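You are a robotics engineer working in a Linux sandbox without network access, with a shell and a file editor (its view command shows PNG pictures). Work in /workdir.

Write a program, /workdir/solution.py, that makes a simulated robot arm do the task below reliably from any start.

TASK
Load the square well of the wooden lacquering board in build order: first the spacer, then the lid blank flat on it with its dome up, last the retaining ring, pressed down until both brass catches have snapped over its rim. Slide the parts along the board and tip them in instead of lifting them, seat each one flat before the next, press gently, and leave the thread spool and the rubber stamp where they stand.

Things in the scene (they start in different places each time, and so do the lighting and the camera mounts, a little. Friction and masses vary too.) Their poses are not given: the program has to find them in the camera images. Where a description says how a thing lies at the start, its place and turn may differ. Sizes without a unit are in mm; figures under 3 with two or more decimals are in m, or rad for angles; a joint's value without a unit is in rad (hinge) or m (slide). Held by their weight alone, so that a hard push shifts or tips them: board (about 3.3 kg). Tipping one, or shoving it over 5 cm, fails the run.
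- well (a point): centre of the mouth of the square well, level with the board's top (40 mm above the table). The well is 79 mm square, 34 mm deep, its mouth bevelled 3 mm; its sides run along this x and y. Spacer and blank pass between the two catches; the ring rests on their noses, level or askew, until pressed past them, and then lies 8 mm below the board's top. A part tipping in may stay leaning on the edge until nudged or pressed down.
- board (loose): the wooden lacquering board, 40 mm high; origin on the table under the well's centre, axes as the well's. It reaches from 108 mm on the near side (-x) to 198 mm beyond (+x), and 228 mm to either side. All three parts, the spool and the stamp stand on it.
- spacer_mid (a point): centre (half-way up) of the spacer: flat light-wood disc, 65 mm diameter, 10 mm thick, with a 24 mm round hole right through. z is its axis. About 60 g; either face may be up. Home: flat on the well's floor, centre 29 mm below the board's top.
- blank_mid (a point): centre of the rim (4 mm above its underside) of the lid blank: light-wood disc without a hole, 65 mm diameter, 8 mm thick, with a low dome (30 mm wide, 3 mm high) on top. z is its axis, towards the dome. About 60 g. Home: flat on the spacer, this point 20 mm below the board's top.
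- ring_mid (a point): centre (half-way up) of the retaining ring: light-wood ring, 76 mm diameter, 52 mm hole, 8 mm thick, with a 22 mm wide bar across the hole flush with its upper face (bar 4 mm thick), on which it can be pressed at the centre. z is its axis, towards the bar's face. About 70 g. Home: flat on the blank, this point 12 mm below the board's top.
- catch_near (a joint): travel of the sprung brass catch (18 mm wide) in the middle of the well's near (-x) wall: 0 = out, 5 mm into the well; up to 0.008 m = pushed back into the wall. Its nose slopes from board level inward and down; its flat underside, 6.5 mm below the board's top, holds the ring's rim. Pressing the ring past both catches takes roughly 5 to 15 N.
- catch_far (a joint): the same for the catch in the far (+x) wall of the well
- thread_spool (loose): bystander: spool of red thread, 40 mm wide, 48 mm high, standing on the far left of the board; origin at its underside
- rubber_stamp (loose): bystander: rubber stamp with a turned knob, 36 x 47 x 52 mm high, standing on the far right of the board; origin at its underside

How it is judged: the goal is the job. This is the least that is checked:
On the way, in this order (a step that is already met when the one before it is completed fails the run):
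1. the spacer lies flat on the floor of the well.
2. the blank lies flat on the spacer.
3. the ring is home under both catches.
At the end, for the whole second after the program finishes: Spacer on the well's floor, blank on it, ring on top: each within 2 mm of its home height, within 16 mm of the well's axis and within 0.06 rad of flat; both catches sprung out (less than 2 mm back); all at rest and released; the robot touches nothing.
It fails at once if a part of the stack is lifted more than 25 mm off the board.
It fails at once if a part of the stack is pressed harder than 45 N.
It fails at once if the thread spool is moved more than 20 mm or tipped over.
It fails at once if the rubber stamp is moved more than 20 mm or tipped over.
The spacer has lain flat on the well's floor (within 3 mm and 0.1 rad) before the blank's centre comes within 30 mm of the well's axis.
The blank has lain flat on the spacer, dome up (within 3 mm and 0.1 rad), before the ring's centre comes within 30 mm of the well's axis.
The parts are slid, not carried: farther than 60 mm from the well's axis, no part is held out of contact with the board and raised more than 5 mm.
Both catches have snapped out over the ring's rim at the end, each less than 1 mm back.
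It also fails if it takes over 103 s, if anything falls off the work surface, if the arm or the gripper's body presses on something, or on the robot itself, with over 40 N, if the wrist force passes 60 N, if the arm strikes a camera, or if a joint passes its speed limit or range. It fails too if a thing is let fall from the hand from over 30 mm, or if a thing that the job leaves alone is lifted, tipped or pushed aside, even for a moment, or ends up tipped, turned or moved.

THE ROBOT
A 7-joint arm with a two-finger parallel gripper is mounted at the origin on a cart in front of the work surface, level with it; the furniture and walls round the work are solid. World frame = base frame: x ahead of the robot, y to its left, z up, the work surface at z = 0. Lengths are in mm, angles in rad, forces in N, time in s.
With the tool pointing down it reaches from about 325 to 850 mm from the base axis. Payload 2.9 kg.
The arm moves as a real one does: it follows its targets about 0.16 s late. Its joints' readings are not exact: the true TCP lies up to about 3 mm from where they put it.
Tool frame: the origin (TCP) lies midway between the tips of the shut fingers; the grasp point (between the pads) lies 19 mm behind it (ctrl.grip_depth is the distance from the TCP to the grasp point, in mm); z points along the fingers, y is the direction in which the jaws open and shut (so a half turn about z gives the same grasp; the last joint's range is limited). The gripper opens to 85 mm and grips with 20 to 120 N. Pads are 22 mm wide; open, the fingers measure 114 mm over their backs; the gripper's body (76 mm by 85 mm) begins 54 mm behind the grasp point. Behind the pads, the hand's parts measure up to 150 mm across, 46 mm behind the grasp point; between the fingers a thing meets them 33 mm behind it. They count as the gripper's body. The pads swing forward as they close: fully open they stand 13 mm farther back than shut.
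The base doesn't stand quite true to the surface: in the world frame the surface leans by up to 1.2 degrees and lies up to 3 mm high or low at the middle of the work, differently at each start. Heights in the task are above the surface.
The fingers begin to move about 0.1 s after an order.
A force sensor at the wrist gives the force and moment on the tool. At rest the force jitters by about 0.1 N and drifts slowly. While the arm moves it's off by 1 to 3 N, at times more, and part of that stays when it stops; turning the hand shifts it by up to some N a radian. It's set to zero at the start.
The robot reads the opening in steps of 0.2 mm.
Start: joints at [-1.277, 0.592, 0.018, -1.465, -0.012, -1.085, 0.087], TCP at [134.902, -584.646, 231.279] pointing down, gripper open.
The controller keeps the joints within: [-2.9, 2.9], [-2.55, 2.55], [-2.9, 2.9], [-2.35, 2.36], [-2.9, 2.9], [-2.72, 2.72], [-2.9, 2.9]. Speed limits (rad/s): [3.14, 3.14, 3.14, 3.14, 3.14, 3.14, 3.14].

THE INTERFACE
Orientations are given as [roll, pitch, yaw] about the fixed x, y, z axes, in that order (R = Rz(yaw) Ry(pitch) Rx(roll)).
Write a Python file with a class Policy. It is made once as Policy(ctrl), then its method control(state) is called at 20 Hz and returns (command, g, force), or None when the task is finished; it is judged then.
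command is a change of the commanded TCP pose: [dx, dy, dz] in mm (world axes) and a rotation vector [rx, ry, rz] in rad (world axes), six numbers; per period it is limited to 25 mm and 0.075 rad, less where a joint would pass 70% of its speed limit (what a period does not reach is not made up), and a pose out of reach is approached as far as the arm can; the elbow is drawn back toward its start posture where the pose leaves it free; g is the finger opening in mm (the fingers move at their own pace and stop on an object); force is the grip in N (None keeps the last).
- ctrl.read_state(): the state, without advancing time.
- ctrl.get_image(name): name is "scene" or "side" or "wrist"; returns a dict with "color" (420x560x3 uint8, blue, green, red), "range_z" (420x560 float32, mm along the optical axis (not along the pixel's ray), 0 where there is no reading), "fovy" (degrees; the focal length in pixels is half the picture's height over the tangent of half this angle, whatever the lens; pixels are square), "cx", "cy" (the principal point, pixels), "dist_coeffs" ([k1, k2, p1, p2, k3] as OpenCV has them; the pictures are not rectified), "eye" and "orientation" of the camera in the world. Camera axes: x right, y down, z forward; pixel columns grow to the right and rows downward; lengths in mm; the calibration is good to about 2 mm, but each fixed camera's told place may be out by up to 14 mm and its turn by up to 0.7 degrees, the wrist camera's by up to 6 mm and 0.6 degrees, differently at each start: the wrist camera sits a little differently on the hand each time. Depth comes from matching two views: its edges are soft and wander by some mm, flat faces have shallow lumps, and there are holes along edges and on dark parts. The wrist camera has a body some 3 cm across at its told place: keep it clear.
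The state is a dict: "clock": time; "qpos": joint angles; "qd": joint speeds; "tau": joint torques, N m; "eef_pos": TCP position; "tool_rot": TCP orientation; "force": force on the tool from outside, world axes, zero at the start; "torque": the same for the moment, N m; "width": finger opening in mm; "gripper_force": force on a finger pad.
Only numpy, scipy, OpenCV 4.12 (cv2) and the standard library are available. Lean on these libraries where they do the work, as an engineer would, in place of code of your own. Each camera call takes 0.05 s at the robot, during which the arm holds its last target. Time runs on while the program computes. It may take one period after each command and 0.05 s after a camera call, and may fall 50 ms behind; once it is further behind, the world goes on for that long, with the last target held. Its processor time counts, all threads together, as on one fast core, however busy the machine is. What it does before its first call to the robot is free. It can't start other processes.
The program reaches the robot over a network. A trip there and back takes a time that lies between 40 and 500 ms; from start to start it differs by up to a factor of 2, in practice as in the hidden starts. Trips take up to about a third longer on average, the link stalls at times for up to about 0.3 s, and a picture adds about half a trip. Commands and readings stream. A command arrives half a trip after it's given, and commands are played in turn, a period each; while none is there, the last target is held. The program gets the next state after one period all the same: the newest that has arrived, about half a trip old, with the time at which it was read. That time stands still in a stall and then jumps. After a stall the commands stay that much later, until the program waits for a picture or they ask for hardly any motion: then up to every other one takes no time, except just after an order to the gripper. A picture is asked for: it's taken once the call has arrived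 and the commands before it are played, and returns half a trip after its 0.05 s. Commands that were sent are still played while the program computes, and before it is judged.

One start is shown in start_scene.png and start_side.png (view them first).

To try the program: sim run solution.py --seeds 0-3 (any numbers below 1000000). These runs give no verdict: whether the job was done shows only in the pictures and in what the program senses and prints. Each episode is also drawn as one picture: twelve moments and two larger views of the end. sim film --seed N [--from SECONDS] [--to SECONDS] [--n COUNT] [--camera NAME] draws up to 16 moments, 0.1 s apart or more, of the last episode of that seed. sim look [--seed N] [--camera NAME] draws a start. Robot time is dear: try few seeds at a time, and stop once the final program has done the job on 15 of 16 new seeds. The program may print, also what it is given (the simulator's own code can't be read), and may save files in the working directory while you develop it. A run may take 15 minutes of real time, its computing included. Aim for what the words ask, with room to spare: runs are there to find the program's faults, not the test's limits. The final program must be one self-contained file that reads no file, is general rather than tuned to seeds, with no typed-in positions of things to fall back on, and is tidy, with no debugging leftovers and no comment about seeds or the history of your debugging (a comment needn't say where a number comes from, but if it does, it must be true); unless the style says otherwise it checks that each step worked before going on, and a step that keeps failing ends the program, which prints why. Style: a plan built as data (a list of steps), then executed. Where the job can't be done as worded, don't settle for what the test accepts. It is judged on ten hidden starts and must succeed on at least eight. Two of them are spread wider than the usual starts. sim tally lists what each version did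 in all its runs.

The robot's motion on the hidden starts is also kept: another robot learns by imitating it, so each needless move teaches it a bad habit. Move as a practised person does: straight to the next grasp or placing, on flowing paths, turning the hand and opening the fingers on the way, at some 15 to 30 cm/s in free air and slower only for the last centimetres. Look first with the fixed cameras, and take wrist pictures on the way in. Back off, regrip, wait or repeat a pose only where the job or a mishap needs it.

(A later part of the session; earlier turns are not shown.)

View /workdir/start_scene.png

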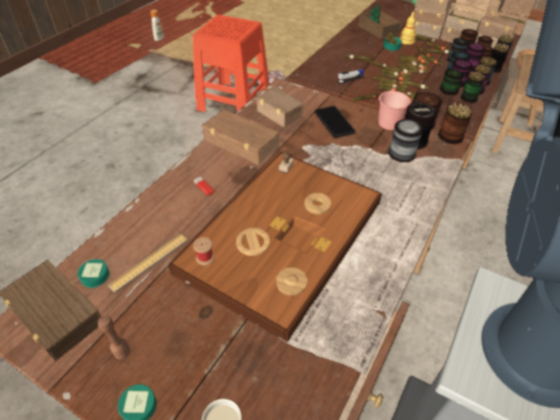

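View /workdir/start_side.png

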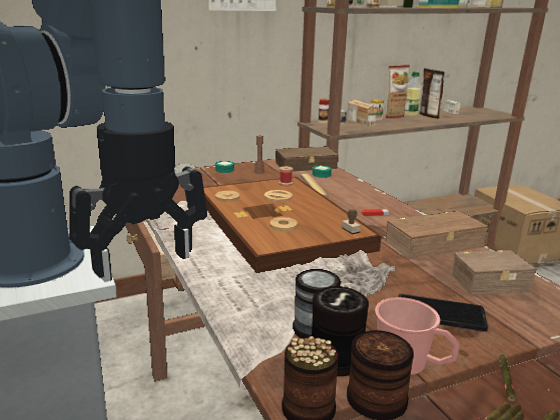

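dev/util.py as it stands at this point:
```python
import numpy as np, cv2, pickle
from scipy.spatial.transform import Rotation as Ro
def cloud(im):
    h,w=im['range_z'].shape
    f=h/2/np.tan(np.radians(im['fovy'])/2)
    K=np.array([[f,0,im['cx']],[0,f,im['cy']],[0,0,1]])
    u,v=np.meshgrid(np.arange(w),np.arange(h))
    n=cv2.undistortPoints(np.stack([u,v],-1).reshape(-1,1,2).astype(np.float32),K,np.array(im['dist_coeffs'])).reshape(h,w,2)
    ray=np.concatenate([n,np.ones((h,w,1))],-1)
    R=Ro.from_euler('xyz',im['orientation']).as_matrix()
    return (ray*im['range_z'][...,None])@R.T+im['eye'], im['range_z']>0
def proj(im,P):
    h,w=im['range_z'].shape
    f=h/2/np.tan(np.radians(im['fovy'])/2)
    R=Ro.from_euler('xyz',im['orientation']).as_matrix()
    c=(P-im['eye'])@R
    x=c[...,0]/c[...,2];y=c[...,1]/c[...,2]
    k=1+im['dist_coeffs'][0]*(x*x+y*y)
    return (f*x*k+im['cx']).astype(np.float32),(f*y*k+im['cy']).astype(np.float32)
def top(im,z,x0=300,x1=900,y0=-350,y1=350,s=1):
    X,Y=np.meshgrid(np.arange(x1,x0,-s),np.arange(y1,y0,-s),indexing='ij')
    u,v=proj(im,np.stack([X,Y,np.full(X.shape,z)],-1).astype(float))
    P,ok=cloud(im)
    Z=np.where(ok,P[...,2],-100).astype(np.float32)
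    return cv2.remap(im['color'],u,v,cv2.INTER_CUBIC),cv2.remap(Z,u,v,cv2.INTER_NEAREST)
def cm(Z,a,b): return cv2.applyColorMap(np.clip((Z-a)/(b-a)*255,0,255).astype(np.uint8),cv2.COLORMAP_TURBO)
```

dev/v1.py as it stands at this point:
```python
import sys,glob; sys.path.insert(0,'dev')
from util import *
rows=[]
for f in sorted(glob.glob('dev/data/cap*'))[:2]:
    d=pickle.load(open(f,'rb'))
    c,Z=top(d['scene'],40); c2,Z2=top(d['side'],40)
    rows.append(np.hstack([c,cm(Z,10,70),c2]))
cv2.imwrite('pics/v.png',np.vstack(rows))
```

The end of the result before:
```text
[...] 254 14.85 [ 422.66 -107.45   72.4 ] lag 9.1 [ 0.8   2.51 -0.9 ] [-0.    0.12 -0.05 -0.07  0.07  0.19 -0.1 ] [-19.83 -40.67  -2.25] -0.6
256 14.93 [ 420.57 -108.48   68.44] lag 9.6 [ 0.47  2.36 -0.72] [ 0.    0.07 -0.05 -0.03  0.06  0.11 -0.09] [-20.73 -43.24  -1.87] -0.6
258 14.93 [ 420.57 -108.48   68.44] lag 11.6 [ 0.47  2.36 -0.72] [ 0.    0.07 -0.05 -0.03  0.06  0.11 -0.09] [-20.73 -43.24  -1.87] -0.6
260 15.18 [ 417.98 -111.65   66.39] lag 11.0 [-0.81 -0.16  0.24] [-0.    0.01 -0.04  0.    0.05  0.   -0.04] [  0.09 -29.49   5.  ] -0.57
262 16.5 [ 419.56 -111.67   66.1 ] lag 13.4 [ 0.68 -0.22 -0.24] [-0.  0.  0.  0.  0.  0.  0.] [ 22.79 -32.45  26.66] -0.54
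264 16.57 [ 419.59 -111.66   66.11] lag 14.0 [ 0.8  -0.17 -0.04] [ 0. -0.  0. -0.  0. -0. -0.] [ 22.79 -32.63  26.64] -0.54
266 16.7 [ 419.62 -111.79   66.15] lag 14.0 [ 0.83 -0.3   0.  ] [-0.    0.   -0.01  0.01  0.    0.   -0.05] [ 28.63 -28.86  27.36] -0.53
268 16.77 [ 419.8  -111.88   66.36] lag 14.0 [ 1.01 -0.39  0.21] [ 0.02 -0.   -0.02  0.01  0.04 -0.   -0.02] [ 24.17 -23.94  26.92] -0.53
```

```bash
cd /workdir; cat > dev/kin.py <<'E'
import sys,glob; sys.path.insert(0,'dev')
from util import *
from scipy.optimize import least_squares
np.set_printoptions(precision=3,suppress=True,linewidth=200)
def Rz(a): c,s=np.cos(a),np.sin(a); return np.array([[c,-s,0],[s,c,0],[0,0,1]])
def Ry(a): c,s=np.cos(a),np.sin(a); return np.array([[c,0,s],[0,1,0],[-s,0,c]])
def fk(q,d):
    R=Rz(q[0])@Ry(q[1]); p=np.array([0,0,d[0]])+R@[0,0,d[1]]
    R=R@Rz(q[2])@Ry(-q[3]); p=p+R@[0,0,d[2]]
    R=R@Rz(q[4])@Ry(-q[5]); p=p+R@[0,0,d[3]]
    return p,R@Rz(q[6])
if __name__=='__main__':
  for f in glob.glob('dev/data/probe*'):
    log,ims=pickle.load(open(f,'rb')); S=[l[0] for l in log[::5]]
    r=least_squares(lambda d:np.concatenate([fk(s['qpos'],d)[0]-s['eef_pos'] for s in S]),[400,400,400,400]); print(r.x,r.fun.std())
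    s=S[30]; print(fk(s['qpos'],r.x)[1].T@Ro.from_euler('xyz',s['tool_rot']).as_matrix()); print(np.array([s['qpos'] for s in S[::6]]))
    for n,im,st,j in ims:
        if n=='wrist' and j in(401,):
            R=Ro.from_euler('xyz',st['tool_rot']).as_matrix()
            print(R.T@(im['eye']-st['eef_pos']),Ro.from_matrix(R.T@Ro.from_euler('xyz',im['orientation']).as_matrix()).as_euler('xyz',degrees=True))
  for f in glob.glob('dev/data/cap*'):
    d=pickle.load(open(f,'rb')); st=d['st']; im=d['wrist'];R=Ro.from_euler('xyz',st['tool_rot']).as_matrix()
    print(R.T@(im['eye']-st['eef_pos']),Ro.from_matrix(R.T@Ro.from_euler('xyz',im['orientation']).as_matrix()).as_euler('xyz',degrees=True))
E
python3 dev/kin.py
```

```text
[-330.832  405.845  420.865 -439.649] 21.9551492271672
[[-1.  0.  0.]
 [-0. -1.  0.]
 [-0.  0.  1.]]
[[-1.277  0.602  0.02  -1.472 -0.01  -1.085  0.087]
 [-0.829  0.422 -0.056 -1.697  0.019 -1.016  0.586]
 [-0.31   0.355 -0.063 -1.803  0.01  -0.984  1.196]
 [ 0.282  0.432 -0.02  -1.828 -0.011 -0.886  1.837]
 [ 0.309  0.587 -0.064 -1.89   0.031 -0.67   1.803]
 [ 0.113  0.407  0.078 -1.997 -0.061 -0.718  0.867]
 [ 0.046  0.319  0.059 -1.998 -0.029 -0.808  0.094]
 [-0.219  0.363  0.19  -1.916 -0.061 -0.869 -1.409]
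 [-0.168  0.455  0.064 -1.952 -0.017 -0.736 -1.667]
 [-0.152  0.613 -0.029 -2.06   0.074 -0.471 -1.811]
 [-0.129  0.655 -0.062 -2.045  0.126 -0.448 -1.86 ]
 [-0.114  0.676 -0.084 -2.034  0.163 -0.441 -1.895]
 [-0.106  0.694 -0.095 -2.028  0.186 -0.431 -1.918]
 [-0.103  0.709 -0.101 -2.024  0.202 -0.421 -1.933]
 [-0.098  0.711 -0.107 -2.021  0.211 -0.421 -1.941]]
[  77.757   15.682 -142.822] [-18.088  -0.103  89.966]
[-738.978  408.547  420.275 -845.377] 22.048896137406075
[[-1.  0.  0.]
 [-0. -1.  0.]
 [ 0.  0.  1.]]
[[-1.277  0.602  0.02  -1.465 -0.01  -1.085  0.087]
 [-0.829  0.422 -0.055 -1.698  0.021 -1.016  0.585]
 [-0.318  0.355 -0.061 -1.805  0.016 -0.984  1.185]
 [ 0.283  0.434 -0.018 -1.832 -0.003 -0.88   1.835]
 [ 0.309  0.589 -0.06  -1.893  0.039 -0.664  1.799]
 [ 0.117  0.413  0.081 -1.995 -0.056 -0.719  0.879]
 [ 0.053  0.323  0.062 -1.999 -0.03  -0.81   0.102]
 [-0.205  0.362  0.189 -1.926 -0.07  -0.859 -1.383]
 [-0.152  0.461  0.058 -1.968 -0.024 -0.714 -1.651]
 [-0.136  0.615 -0.033 -2.07   0.065 -0.455 -1.791]
 [-0.111  0.66  -0.068 -2.053  0.124 -0.433 -1.846]
 [-0.096  0.681 -0.09  -2.042  0.162 -0.426 -1.882]
 [-0.088  0.699 -0.101 -2.035  0.186 -0.416 -1.905]
 [-0.085  0.714 -0.106 -2.032  0.202 -0.406 -1.921]
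 [-0.08   0.716 -0.113 -2.028  0.211 -0.406 -1.929]]
[  77.756   15.671 -142.824] [-18.089  -0.103  89.963]
[  77.816   15.748 -143.002] [-18.073  -0.094  89.968]
[  77.772   15.769 -142.94 ] [-18.081  -0.092  89.968]
[  77.822   15.669 -142.996] [-18.073  -0.097  89.963]
[  77.83    15.714 -143.162] [-18.058  -0.093  89.964]
```

```bash
cd /workdir; cat > dev/kin2.py <<'E'
import sys,glob; sys.path.insert(0,'dev')
from kin import *
def frames(q):
    Rs=[np.eye(3)]
    for i,a in enumerate(q): Rs.append(Rs[-1]@(Rz(a) if i%2==0 else Ry(a if i==1 else -a)))
    return Rs
S=[l[0] for f in glob.glob('dev/data/probe*') for l in pickle.load(open(f,'rb'))[0]]
A=np.vstack([np.hstack(frames(s['qpos'])) for s in S]); b=np.concatenate([s['eef_pos'] for s in S])
names=[f'{i}{c}' for i in range(8) for c in 'xyz']
for use in (['0z','1x','1y','2x','2z','3x','3y','4x','4z','5x','5y','6x','7z'],['0z','1x','1y','2z','3x','3y','4x','4z','5x','5y','6x']):
  ix=[names.index(u) for u in use]
  x=np.linalg.lstsq(A[:,ix],b,rcond=None)[0]; print(dict(zip(use,x.round(2).tolist())),(A[:,ix]@x-b).std())
E
python3 dev/kin2.py
```

```text
{'0z': 371.25, '1x': 0.0, '1y': 126.59, '2x': 0.0, '2z': 475.52, '3x': 0.0, '3y': -99.33, '4x': 0.0, '4z': 373.65, '5x': -0.0, '5y': -74.02, '6x': 0.0, '7z': 359.09} 3.849756294870214e-13
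{'0z': 32.66, '1x': -66.0, '1y': 121.84, '2z': 450.39, '3x': 8.1, '3y': -101.15, '4x': -136.08, '4z': 370.53, '5x': 131.51, '5y': -68.59, '6x': -69.82} 1.6618627148353284
```

```bash
cd /workdir; cat > dev/arm.py <<'E'
import numpy as np
from scipy.spatial.transform import Rotation as Ro
AX=np.array([[0,0,1],[0,1,0],[0,0,1],[0,-1,0],[0,0,1],[0,-1,0],[0,0,1]],float)
LK=np.array([[0,126.59,371.25],[0,0,475.52],[0,-99.33,0],[0,0,373.65],[0,-74.02,0],[0,0,0],[0,0,359.09]])
def fkj(q):
    R=np.eye(3);p=np.zeros(3);a=[];o=[]
    for M,ax,l in zip(Ro.from_rotvec(AX*q[:,None]).as_matrix(),AX,LK):
        a.append(R@ax);o.append(p);R=R@M;p=p+R@l
    a=np.array(a);return p,R@np.diag([-1,-1,1]),np.vstack([np.cross(a,p-np.array(o)).T,a.T])
def ik(p,R,q):
    q=q.copy();f=[0,1,3,4,5,6]
    for i in range(6):
        p0,R0,J=fkj(q); q[f]+=np.linalg.solve(J[:,f],np.r_[p-p0,Ro.from_matrix(R@R0.T).as_rotvec()])
    return q
E
cat > dev/id1.py <<'E'
import sys,glob,pickle; sys.path.insert(0,'dev')
from arm import *
import matplotlib
E
cat > dev/plot.py <<'E'
import numpy as np, cv2
COL=[(200,60,0),(0,0,220),(0,150,0),(160,0,160),(0,140,200),(90,90,90)]
def plot(series,xl,yl=None,W=1800,H=240,title=''):
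    im=np.full((H,W,3),255,np.uint8)
    if yl is None: a=np.concatenate([s[1][(s[0]>=xl[0])&(s[0]<=xl[1])] for s in series]); yl=(np.nanmin(a),np.nanmax(a)+1e-9)
    X=lambda x:(np.asarray(x)-xl[0])/(xl[1]-xl[0])*(W-60)+55; Y=lambda y:H-15-(np.asarray(y)-yl[0])/(yl[1]-yl[0])*(H-25)
    for x in np.arange(np.ceil(xl[0]),xl[1],1): cv2.line(im,(int(X(x)),0),(int(X(x)),H),(225,)*3); cv2.putText(im,'%g'%x,(int(X(x)),H-2),0,.4,(0,0,0))
    for y in np.linspace(*yl,5): cv2.line(im,(50,int(Y(y))),(W,int(Y(y))),(215,)*3); cv2.putText(im,'%.3g'%y,(0,int(Y(y))+4),0,.4,(0,0,0))
    for s,c in zip(series,COL):
        m=np.isfinite(s[1]); cv2.polylines(im,[np.c_[X(s[0][m]),np.clip(Y(s[1][m]),-50,H+50)].astype(np.int32)],False,c,1,cv2.LINE_AA)
    cv2.putText(im,title,(60,14),0,.5,(0,0,0)); return im
E
cat > dev/id1.py <<'E'
import sys,glob,pickle; sys.path.insert(0,'dev')
from arm import *; from plot import *
from scipy.optimize import least_squares
np.set_printoptions(precision=4,suppress=True,linewidth=200)
q0=np.array([-1.277,0.592,0.018,-1.465,-0.012,-1.085,0.087]);p0,R0,_=fkj(q0)
def simj(qd,E,T,B,tf,dt=.005):
    r=qd[0];r1=r;q=r;I=0;out=np.empty(len(qd));v=0
    for i,x in enumerate(qd):
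        r1+=(x-r1)*dt/tf; r+=(r1-r)*dt/tf
        e=r-q; I+=e*dt/T; u=e+I; v=np.sign(u)*max(abs(u)-E,0)/B; q+=v*dt; out[i]=q
    return out
pl=[]
for f in sorted(glob.glob('dev/data/probe*')):
    log,ims=pickle.load(open(f,'rb')); log=log[:262]
    t=np.array([l[0]['clock'] for l in log]);q=np.array([l[0]['qpos'] for l in log])
    Rs=Ro.from_euler('xyz',log[0][0]['tool_rot']).as_matrix(); ps=log[0][0]['eef_pos']
    QD=np.array([ik(l[1]-ps+p0,Ro.from_euler('xyz',l[2]).as_matrix()@Rs.T@R0,q[min(i+8,len(q)-1)]) for i,l in enumerate(log)])
    cuts=[0,80,90,120,170,220,260]
    base=np.zeros(260);seg=np.zeros(260,int)
    for k,(a,b) in enumerate(zip(cuts,cuts[1:])):
        i=np.arange(a,b); base[a:b]=np.median(t[a+2:b]-i[2:]*.05)+i*.05; seg[a:b]=k
    tt=np.arange(0,t[259],.005)
    def model(x):
        tc=np.maximum.accumulate(base+x[8:14][seg])
        return [np.interp(t[:260],tt,simj(np.interp(tt,tc,QD[:260,j]),x[k],x[2+k],x[4+k],x[6])) for k,j in enumerate((1,3))]
    def res(x): m=model(x); return np.r_[m[0]-q[:260,1],m[1]-q[:260,3]][np.r_[20:260,280:520]]*450
    r=least_squares(res,[.007,.007,.5,.5,.03,.03,.04,0]+[.3]*6,x_scale=[.01,.01,.5,.5,.03,.03,.05,1]+[.1]*6,diff_step=1e-3,bounds=([0,0,.05,.05,.006,.006,.006,-1]+[0]*6,[.05,.05,5,5,.3,.3,.3,1]+[1]*6),loss='soft_l1',max_nfev=30)
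    print(r.x,r.fun.std()); m=model(r.x); x=r.x.copy(); x[:2]=0; m0=model(x)
    for k,j in enumerate((1,3)): pl.append(plot([(t[:260],(q[:260,j]-m0[k])*450),(t[:260],(m[k]-m0[k])*450)],(0,15),(-8,8),title=f'joint {j+1} friction error mm: measured, model'))
cv2.imwrite('pics/v.png',np.vstack(pl))
E
time python3 dev/id1.py
```

View /workdir/pics/v.png

```text
[0.0127 0.0081 0.2077 0.2835 0.045  0.01   0.0982 0.4949 0.2541 0.2747 0.225  0.2691 0.3264 0.2456] 1.0483689268842158
[ 0.0111  0.0076  0.2841  0.3456  0.0313  0.0166  0.0929 -0.1117  0.2519  0.283   0.2308  0.2652  0.3075  0.2547] 1.022157663329206

real	0m7.331s
user	0m7.748s
sys	0m0.115s
```

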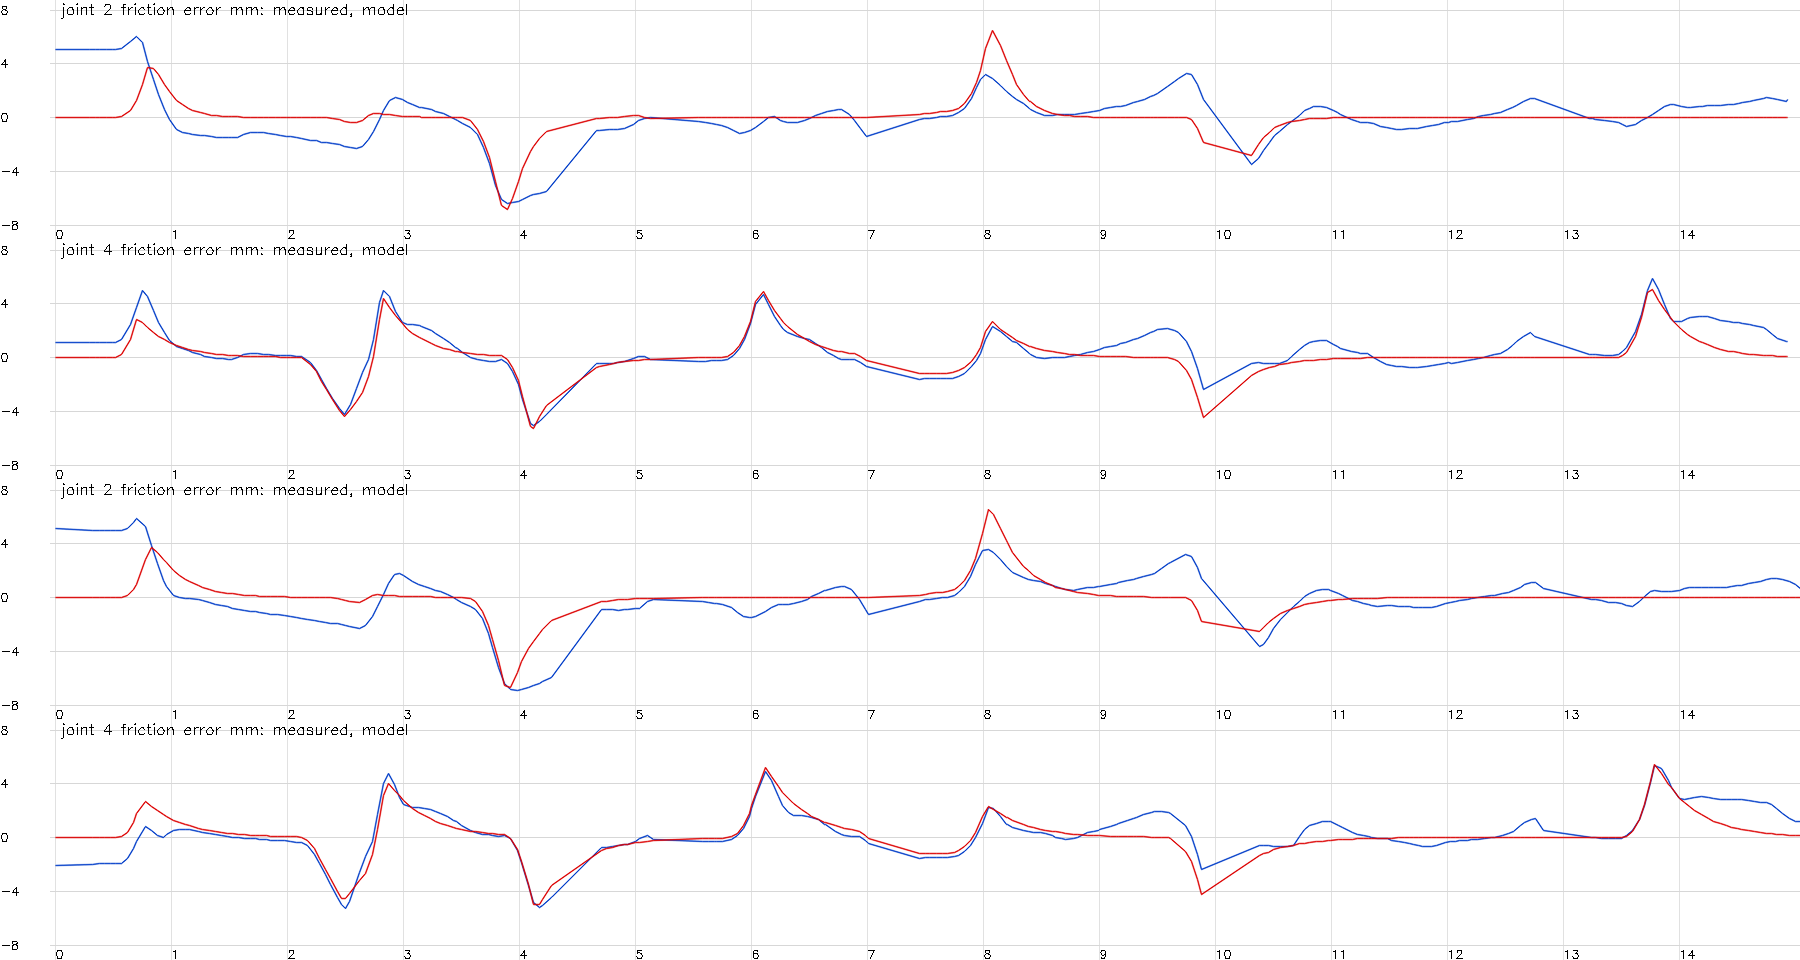

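```bash
cd /workdir; cat > dev/id2.py <<'E'
import sys,glob,pickle; sys.path.insert(0,'dev')
from arm import *; from plot import *
np.set_printoptions(precision=2,suppress=True,linewidth=220)
q0=np.array([-1.277,0.592,0.018,-1.465,-0.012,-1.085,0.087]);p0,R0,_=fkj(q0)
log,ims=pickle.load(open('dev/data/probe_22850.pkl','rb'))
Rs=Ro.from_euler('xyz',log[0][0]['tool_rot']).as_matrix(); ps=log[0][0]['eef_pos']
P=np.array([l[1]-ps+p0 for l in log]); R=Ro.from_euler('xyz',[l[2] for l in log])*Ro.from_matrix(Rs.T@R0)
from scipy.spatial.transform import Slerp
sl=Slerp(np.arange(len(R)),R); Y=R.as_euler('xyz')[:,2]
for a,b in((120,160),(170,210)):
  for i in range(a+8,b+13,2):
    st=log[i][0]; u=np.interp(st['tool_rot'][2],Y[a-1:b],np.arange(a-1,b))
    p=np.array([np.interp(u,np.arange(len(P)),P[:,k]) for k in range(3)]); Rc=sl(u)
    e=(Ro.from_euler('xyz',st['tool_rot'])*Rc.inv()).as_rotvec()
    print(i,'%.2f lag %.1f'%(st['clock'],i-u),st['eef_pos']-p,e*1000,'dq',(st['qpos']-ik(p,Rc.as_matrix(),st['qpos']))*1000,st['qd'],st['tau'][[2,4,5]])
E
python3 dev/id2.py
```

```text
128 7.79 lag 7.8 [-1.67 -0.45 -1.07] [-1.02  2.2  -0.02] dq [ 0.35  0.71  0.   -3.34 -0.52  1.67  0.65] [ 0.   0.   0.  -0.  -0.   0.  -0.1] [-20.16   3.64   4.23]
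130 7.90 lag 8.1 [-1.16  0.58 -2.19] [-0.97  2.37 -0.02] dq [ 2.01  3.72  0.   -1.81 -0.01  2.97  1.99] [ 0.    0.    0.    0.    0.   -0.   -0.27] [-2.63 -2.24  2.49]
132 7.97 lag 8.8 [-0.41  1.49 -3.39] [-0.25  2.4  -0.02] dq [2.84 7.05 0.   0.23 1.5  4.36 1.71] [-0.07 -0.03  0.03 -0.01 -0.01 -0.01 -0.39] [ 9.81 -8.77  1.01]
134 8.08 lag 8.8 [ 3.78  2.29 -3.03] [ 0.83 -3.97  0.04] dq [2.59 9.03 0.   5.86 0.76 7.18 2.2 ] [-0.12 -0.13  0.11 -0.08 -0.11 -0.   -0.56] [ 8.3  -7.09 -1.78]
136 8.20 lag 8.5 [ 4.93  2.83 -2.91] [ 2.26 -7.51  0.07] dq [ 2.8   8.66  0.    5.57  1.41 10.88  1.84] [-0.17 -0.17  0.14 -0.12 -0.13 -0.   -0.73] [ 8.38 -7.51 -6.13]
138 8.29 lag 8.7 [ 6.1   3.13 -2.64] [  3.42 -10.86   0.11] dq [ 2.67  8.14  0.    5.51  1.68 13.96  1.46] [-0.2  -0.2   0.16 -0.12 -0.14 -0.06 -0.85] [ 8.79 -7.36 -8.2 ]
140 8.40 lag 8.5 [ 5.61  3.   -2.44] [ 3.67 -9.58  0.1 ] dq [ 2.38  7.68  0.    5.41  2.18 12.43  0.72] [-0.23 -0.21  0.18 -0.13 -0.14 -0.06 -0.96] [ 9.22 -7.34 -7.06]
142 8.46 lag 9.4 [ 5.68  3.01 -2.34] [ 4.02 -9.81  0.1 ] dq [ 2.21  7.48  0.    5.38  2.46 12.56  0.31] [-0.24 -0.22  0.19 -0.14 -0.14 -0.07 -1.02] [ 9.34 -7.29 -7.33]
144 8.60 lag 8.6 [ 5.72  2.99 -2.06] [ 4.75 -9.94  0.11] dq [ 1.79  6.94  0.    5.37  3.15 12.34 -0.7 ] [-0.26 -0.23  0.19 -0.13 -0.11 -0.09 -1.12] [ 9.66 -7.2  -7.29]
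146 8.70 lag 8.6 [ 5.75  2.94 -1.84] [  5.23 -10.1    0.12] dq [ 1.45  6.51  0.    5.35  3.63 12.19 -1.43] [-0.27 -0.23  0.19 -0.12 -0.09 -0.1  -1.18] [ 9.82 -7.1  -7.28]
148 8.79 lag 8.8 [ 5.8   2.91 -1.64] [  5.63 -10.28   0.13] dq [ 1.19  6.12  0.    5.36  4.06 12.06 -2.04] [-0.26 -0.23  0.18 -0.11 -0.08 -0.11 -1.2 ] [ 9.86 -7.01 -7.26]
150 8.90 lag 8.6 [ 5.83  2.84 -1.41] [  6.02 -10.49   0.13] dq [ 0.87  5.68  0.    5.36  4.5  11.89 -2.7 ] [-0.25 -0.22  0.16 -0.09 -0.05 -0.11 -1.21] [ 9.87 -7.01 -7.26]
152 9.00 lag 8.7 [ 5.85  2.75 -1.21] [  6.31 -10.72   0.14] dq [ 0.57  5.26  0.    5.32  4.88 11.77 -3.28] [-0.24 -0.2   0.14 -0.08 -0.03 -0.12 -1.19] [ 9.8  -7.02 -7.27]
154 9.10 lag 8.7 [ 5.88  2.65 -1.02] [  6.51 -10.93   0.14] dq [ 0.29  4.88  0.    5.31  5.17 11.6  -3.76] [-0.21 -0.18  0.11 -0.06 -0.01 -0.12 -1.14] [ 9.74 -7.03 -7.22]
156 9.18 lag 9.0 [ 5.9   2.58 -0.87] [  6.61 -11.12   0.14] dq [ 0.11  4.58  0.    5.3   5.37 11.49 -4.05] [-0.19 -0.16  0.09 -0.04 -0.   -0.11 -1.08] [ 9.63 -6.85 -7.15]
158 9.30 lag 8.8 [ 6.06  2.17 -0.66] [  5.77 -11.52   0.12] dq [-0.09  4.3   0.    5.26  4.22 11.41 -3.38] [-0.14 -0.13  0.05 -0.02  0.   -0.11 -0.95] [ 9.54 -4.73 -7.11]
160 9.39 lag 9.0 [ 6.33  1.66 -0.49] [  4.37 -12.01   0.1 ] dq [-0.11  4.2   0.    5.27  2.26 11.49 -1.97] [-0.1  -0.11  0.02 -0.01  0.   -0.09 -0.82] [ 9.33 -1.96 -6.99]
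162 9.47 lag 9.5 [ 6.58  1.14 -0.35] [  2.85 -12.43   0.07] dq [-0.06  4.17  0.    5.24  0.14 11.62 -0.4 ] [-0.08 -0.08 -0.   -0.   -0.   -0.08 -0.7 ] [ 8.3   0.82 -6.91]
164 9.59 lag 8.9 [ 6.65  1.72 -0.81] [  0.71 -11.75   0.02] dq [ 3.01  5.43  0.    4.95 -2.89 12.11  4.83] [-0.01 -0.04 -0.    0.    0.01 -0.05 -0.46] [-10.17   5.78  -6.8 ]
166 9.68 lag 9.1 [ 6.03  3.9  -1.72] [ 2.45 -9.84  0.04] dq [ 6.63  6.96  0.    4.56 -0.38 12.4   6.71] [ 0.01 -0.01 -0.04  0.    0.05 -0.03 -0.26] [-23.44   4.19  -7.31]
168 9.80 lag 10.3 [ 1.91 -0.36 -2.05] [ 1.08 -2.38  0.01] dq [-1.76  4.98  0.    0.39 -0.02  7.05 -1.76] [ 0.03  0.   -0.12  0.    0.05 -0.05 -0.11] [-17.66   4.5   -6.64]
170 9.90 lag 12.2 [-0.88 -1.81 -1.77] [0.3  1.17 0.  ] dq [-4.27  1.98  0.   -3.28  0.19  4.15 -4.29] [ 0.08 -0.   -0.1   0.    0.04 -0.02 -0.06] [-17.57   4.42  -6.95]
172 10.38 lag 13.1 [1.09 0.01 2.55] [ 0.77 -6.38  0.01] dq [-0.48 -5.92  0.   -0.06  0.57  0.6  -0.89] [ 0.01  0.03 -0.    0.    0.   -0.01 -0.  ] [-17.24   4.29  -6.91]
178 10.66 lag 7.7 [ 0.08 -0.04  0.27] [ 0.69 -0.81  0.01] dq [-0.63 -0.77  0.   -0.09  0.88  0.22 -1.25] [ 0.03  0.02 -0.04  0.02  0.02 -0.01 -0.15] [-18.76   4.37  -6.95]
180 10.78 lag 7.7 [0.09 0.09 0.2 ] [ 0.49 -0.65  0.  ] dq [-0.18 -0.54  0.   -0.01  0.62  0.18 -0.62] [-0.    0.02 -0.03  0.03  0.01 -0.01 -0.36] [-16.55   4.25  -6.96]
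182 10.85 lag 8.2 [-0.05  1.56  0.09] [ 0.37 -0.33  0.  ] dq [ 3.29 -0.44  0.   -0.28  0.44  0.21  2.98] [ 0.    0.02  0.    0.03  0.01 -0.01 -0.51] [-15.44   4.23  -6.99]
184 10.96 lag 8.1 [-0.28  3.13  0.19] [ 0.03 -0.49 -0.  ] dq [ 7.2  -1.13  0.   -1.12 -0.05  0.47  7.25] [-0.1   0.02 -0.01  0.03 -0.   -0.01 -0.7 ] [-1.44  3.48 -7.05]
186 11.06 lag 8.3 [-0.98  1.22  0.32] [-0.63 -0.14 -0.01] dq [ 3.42 -2.29  0.   -2.62 -0.75  0.4   3.98] [-0.16  0.01  0.03  0.03  0.   -0.02 -0.85] [14.66  1.35 -6.99]
188 11.18 lag 8.1 [-1.27  1.53  0.17] [1.2  0.28 0.01] dq [ 2.62 -2.3   0.   -2.7   1.83  0.26  1.41] [-0.19  0.02  0.1   0.04  0.   -0.02 -1.  ] [11.46 -2.56 -7.03]
190 11.26 lag 8.5 [-1.36  2.28  0.01] [3.25 0.49 0.03] dq [ 2.61 -2.09  0.   -2.4   4.67  0.15 -0.53] [-0.21  0.02  0.11  0.04 -0.   -0.03 -1.09] [11.44 -6.16 -7.03]
192 11.37 lag 8.7 [-1.46  2.53 -0.25] [5.01 1.   0.05] dq [ 1.73 -1.53  0.   -1.99  7.08 -0.09 -3.05] [-0.17  0.01  0.1   0.03 -0.04 -0.03 -0.95] [11.78 -7.65 -7.05]
194 11.47 lag 8.8 [-1.52  2.7  -0.15] [4.55 0.92 0.05] dq [ 2.41 -1.87  0.   -2.33  6.48 -0.09 -1.92] [-0.22  0.02  0.12  0.04 -0.04 -0.03 -1.14] [11.95 -7.41 -7.1 ]
196 11.57 lag 9.0 [-1.47  2.8  -0.14] [4.59 0.95 0.04] dq [ 2.54 -1.81  0.   -2.19  6.53 -0.21 -1.81] [-0.24  0.03  0.13  0.05 -0.05 -0.04 -1.21] [11.5  -7.39 -7.05]
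198 11.68 lag 8.9 [-1.44  2.76 -0.21] [4.57 1.15 0.04] dq [ 2.4  -1.56  0.   -2.07  6.47 -0.33 -1.89] [-0.24  0.03  0.14  0.05 -0.05 -0.04 -1.24] [11.36 -7.38 -7.1 ]
200 11.74 lag 9.6 [-1.41  2.72 -0.24] [4.56 1.23 0.04] dq [ 2.3  -1.43  0.   -1.98  6.43 -0.39 -1.94] [-0.24  0.03  0.13  0.06 -0.05 -0.04 -1.24] [11.29 -7.37 -7.11]
202 11.88 lag 9.0 [-1.42  2.69 -0.32] [4.55 1.48 0.04] dq [ 2.19 -1.2   0.   -1.91  6.37 -0.54 -1.97] [-0.22  0.03  0.12  0.06 -0.05 -0.05 -1.19] [11.03 -7.32 -7.05]
204 11.97 lag 9.0 [-1.41  2.67 -0.37] [4.54 1.61 0.04] dq [ 2.12 -1.05  0.   -1.85  6.3  -0.6  -1.97] [-0.2   0.04  0.1   0.06 -0.04 -0.05 -1.12] [10.76 -7.28 -7.08]
206 12.04 lag 9.7 [-1.41  2.64 -0.4 ] [4.53 1.71 0.04] dq [ 2.04 -0.94  0.   -1.81  6.25 -0.66 -2.01] [-0.18  0.04  0.09  0.06 -0.04 -0.04 -1.07] [10.63 -7.28 -7.05]
208 12.18 lag 9.1 [-1.38  2.6  -0.47] [4.53 1.85 0.03] dq [ 1.93 -0.75  0.   -1.72  6.17 -0.73 -2.03] [-0.14  0.04  0.07  0.06 -0.03 -0.04 -0.92] [10.14 -7.25 -7.03]
210 12.28 lag 9.1 [-1.37  2.57 -0.52] [4.53 1.95 0.03] dq [ 1.85 -0.6   0.   -1.67  6.1  -0.75 -2.05] [-0.1   0.04  0.04  0.06 -0.02 -0.04 -0.79] [ 9.76 -7.19 -7.03]
212 12.38 lag 9.2 [-1.36  2.51 -0.56] [4.54 2.05 0.03] dq [ 1.71 -0.46  0.   -1.61  6.04 -0.81 -2.13] [-0.06  0.04  0.01  0.06 -0.   -0.03 -0.63] [ 9.3  -7.12 -7.01]
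214 12.46 lag 9.7 [-1.25  2.75 -0.6 ] [4.69 2.09 0.03] dq [ 2.13 -0.27  0.   -1.39  6.18 -0.89 -1.81] [-0.03  0.03 -0.    0.06 -0.   -0.03 -0.49] [ 1.87 -6.68 -6.94]
216 12.57 lag 9.6 [-0.28  4.75 -0.71] [5.27 1.68 0.02] dq [ 6.04  0.75  0.    0.02  6.7  -0.86  1.68] [ 0.    0.03  0.    0.05 -0.   -0.01 -0.27] [-22.32  -4.21  -6.93]
218 12.66 lag 10.4 [ 0.27  3.13 -0.63] [4.   1.11 0.01] dq [ 3.76  1.52  0.    1.27  4.89 -0.84  0.5 ] [-0.01  0.03 -0.1   0.04 -0.   -0.01 -0.14] [-22.44  -2.59  -7.04]
220 12.76 lag 12.2 [-0.32 -1.5  -0.26] [0.01 1.41 0.01] dq [-2.99  1.1   0.    0.93 -0.23 -1.29 -2.92] [ 0.06  0.02 -0.11  0.04  0.   -0.01 -0.08] [-16.11   1.9   -6.89]
222 13.25 lag 13.1 [ 0.1  -0.2  -0.09] [-0.07  0.83  0.01] dq [-0.24  0.84  0.    1.05 -0.24 -1.05 -0.15] [ 0.01  0.   -0.01  0.01  0.01  0.   -0.  ] [-17.38   4.19  -6.96]
```

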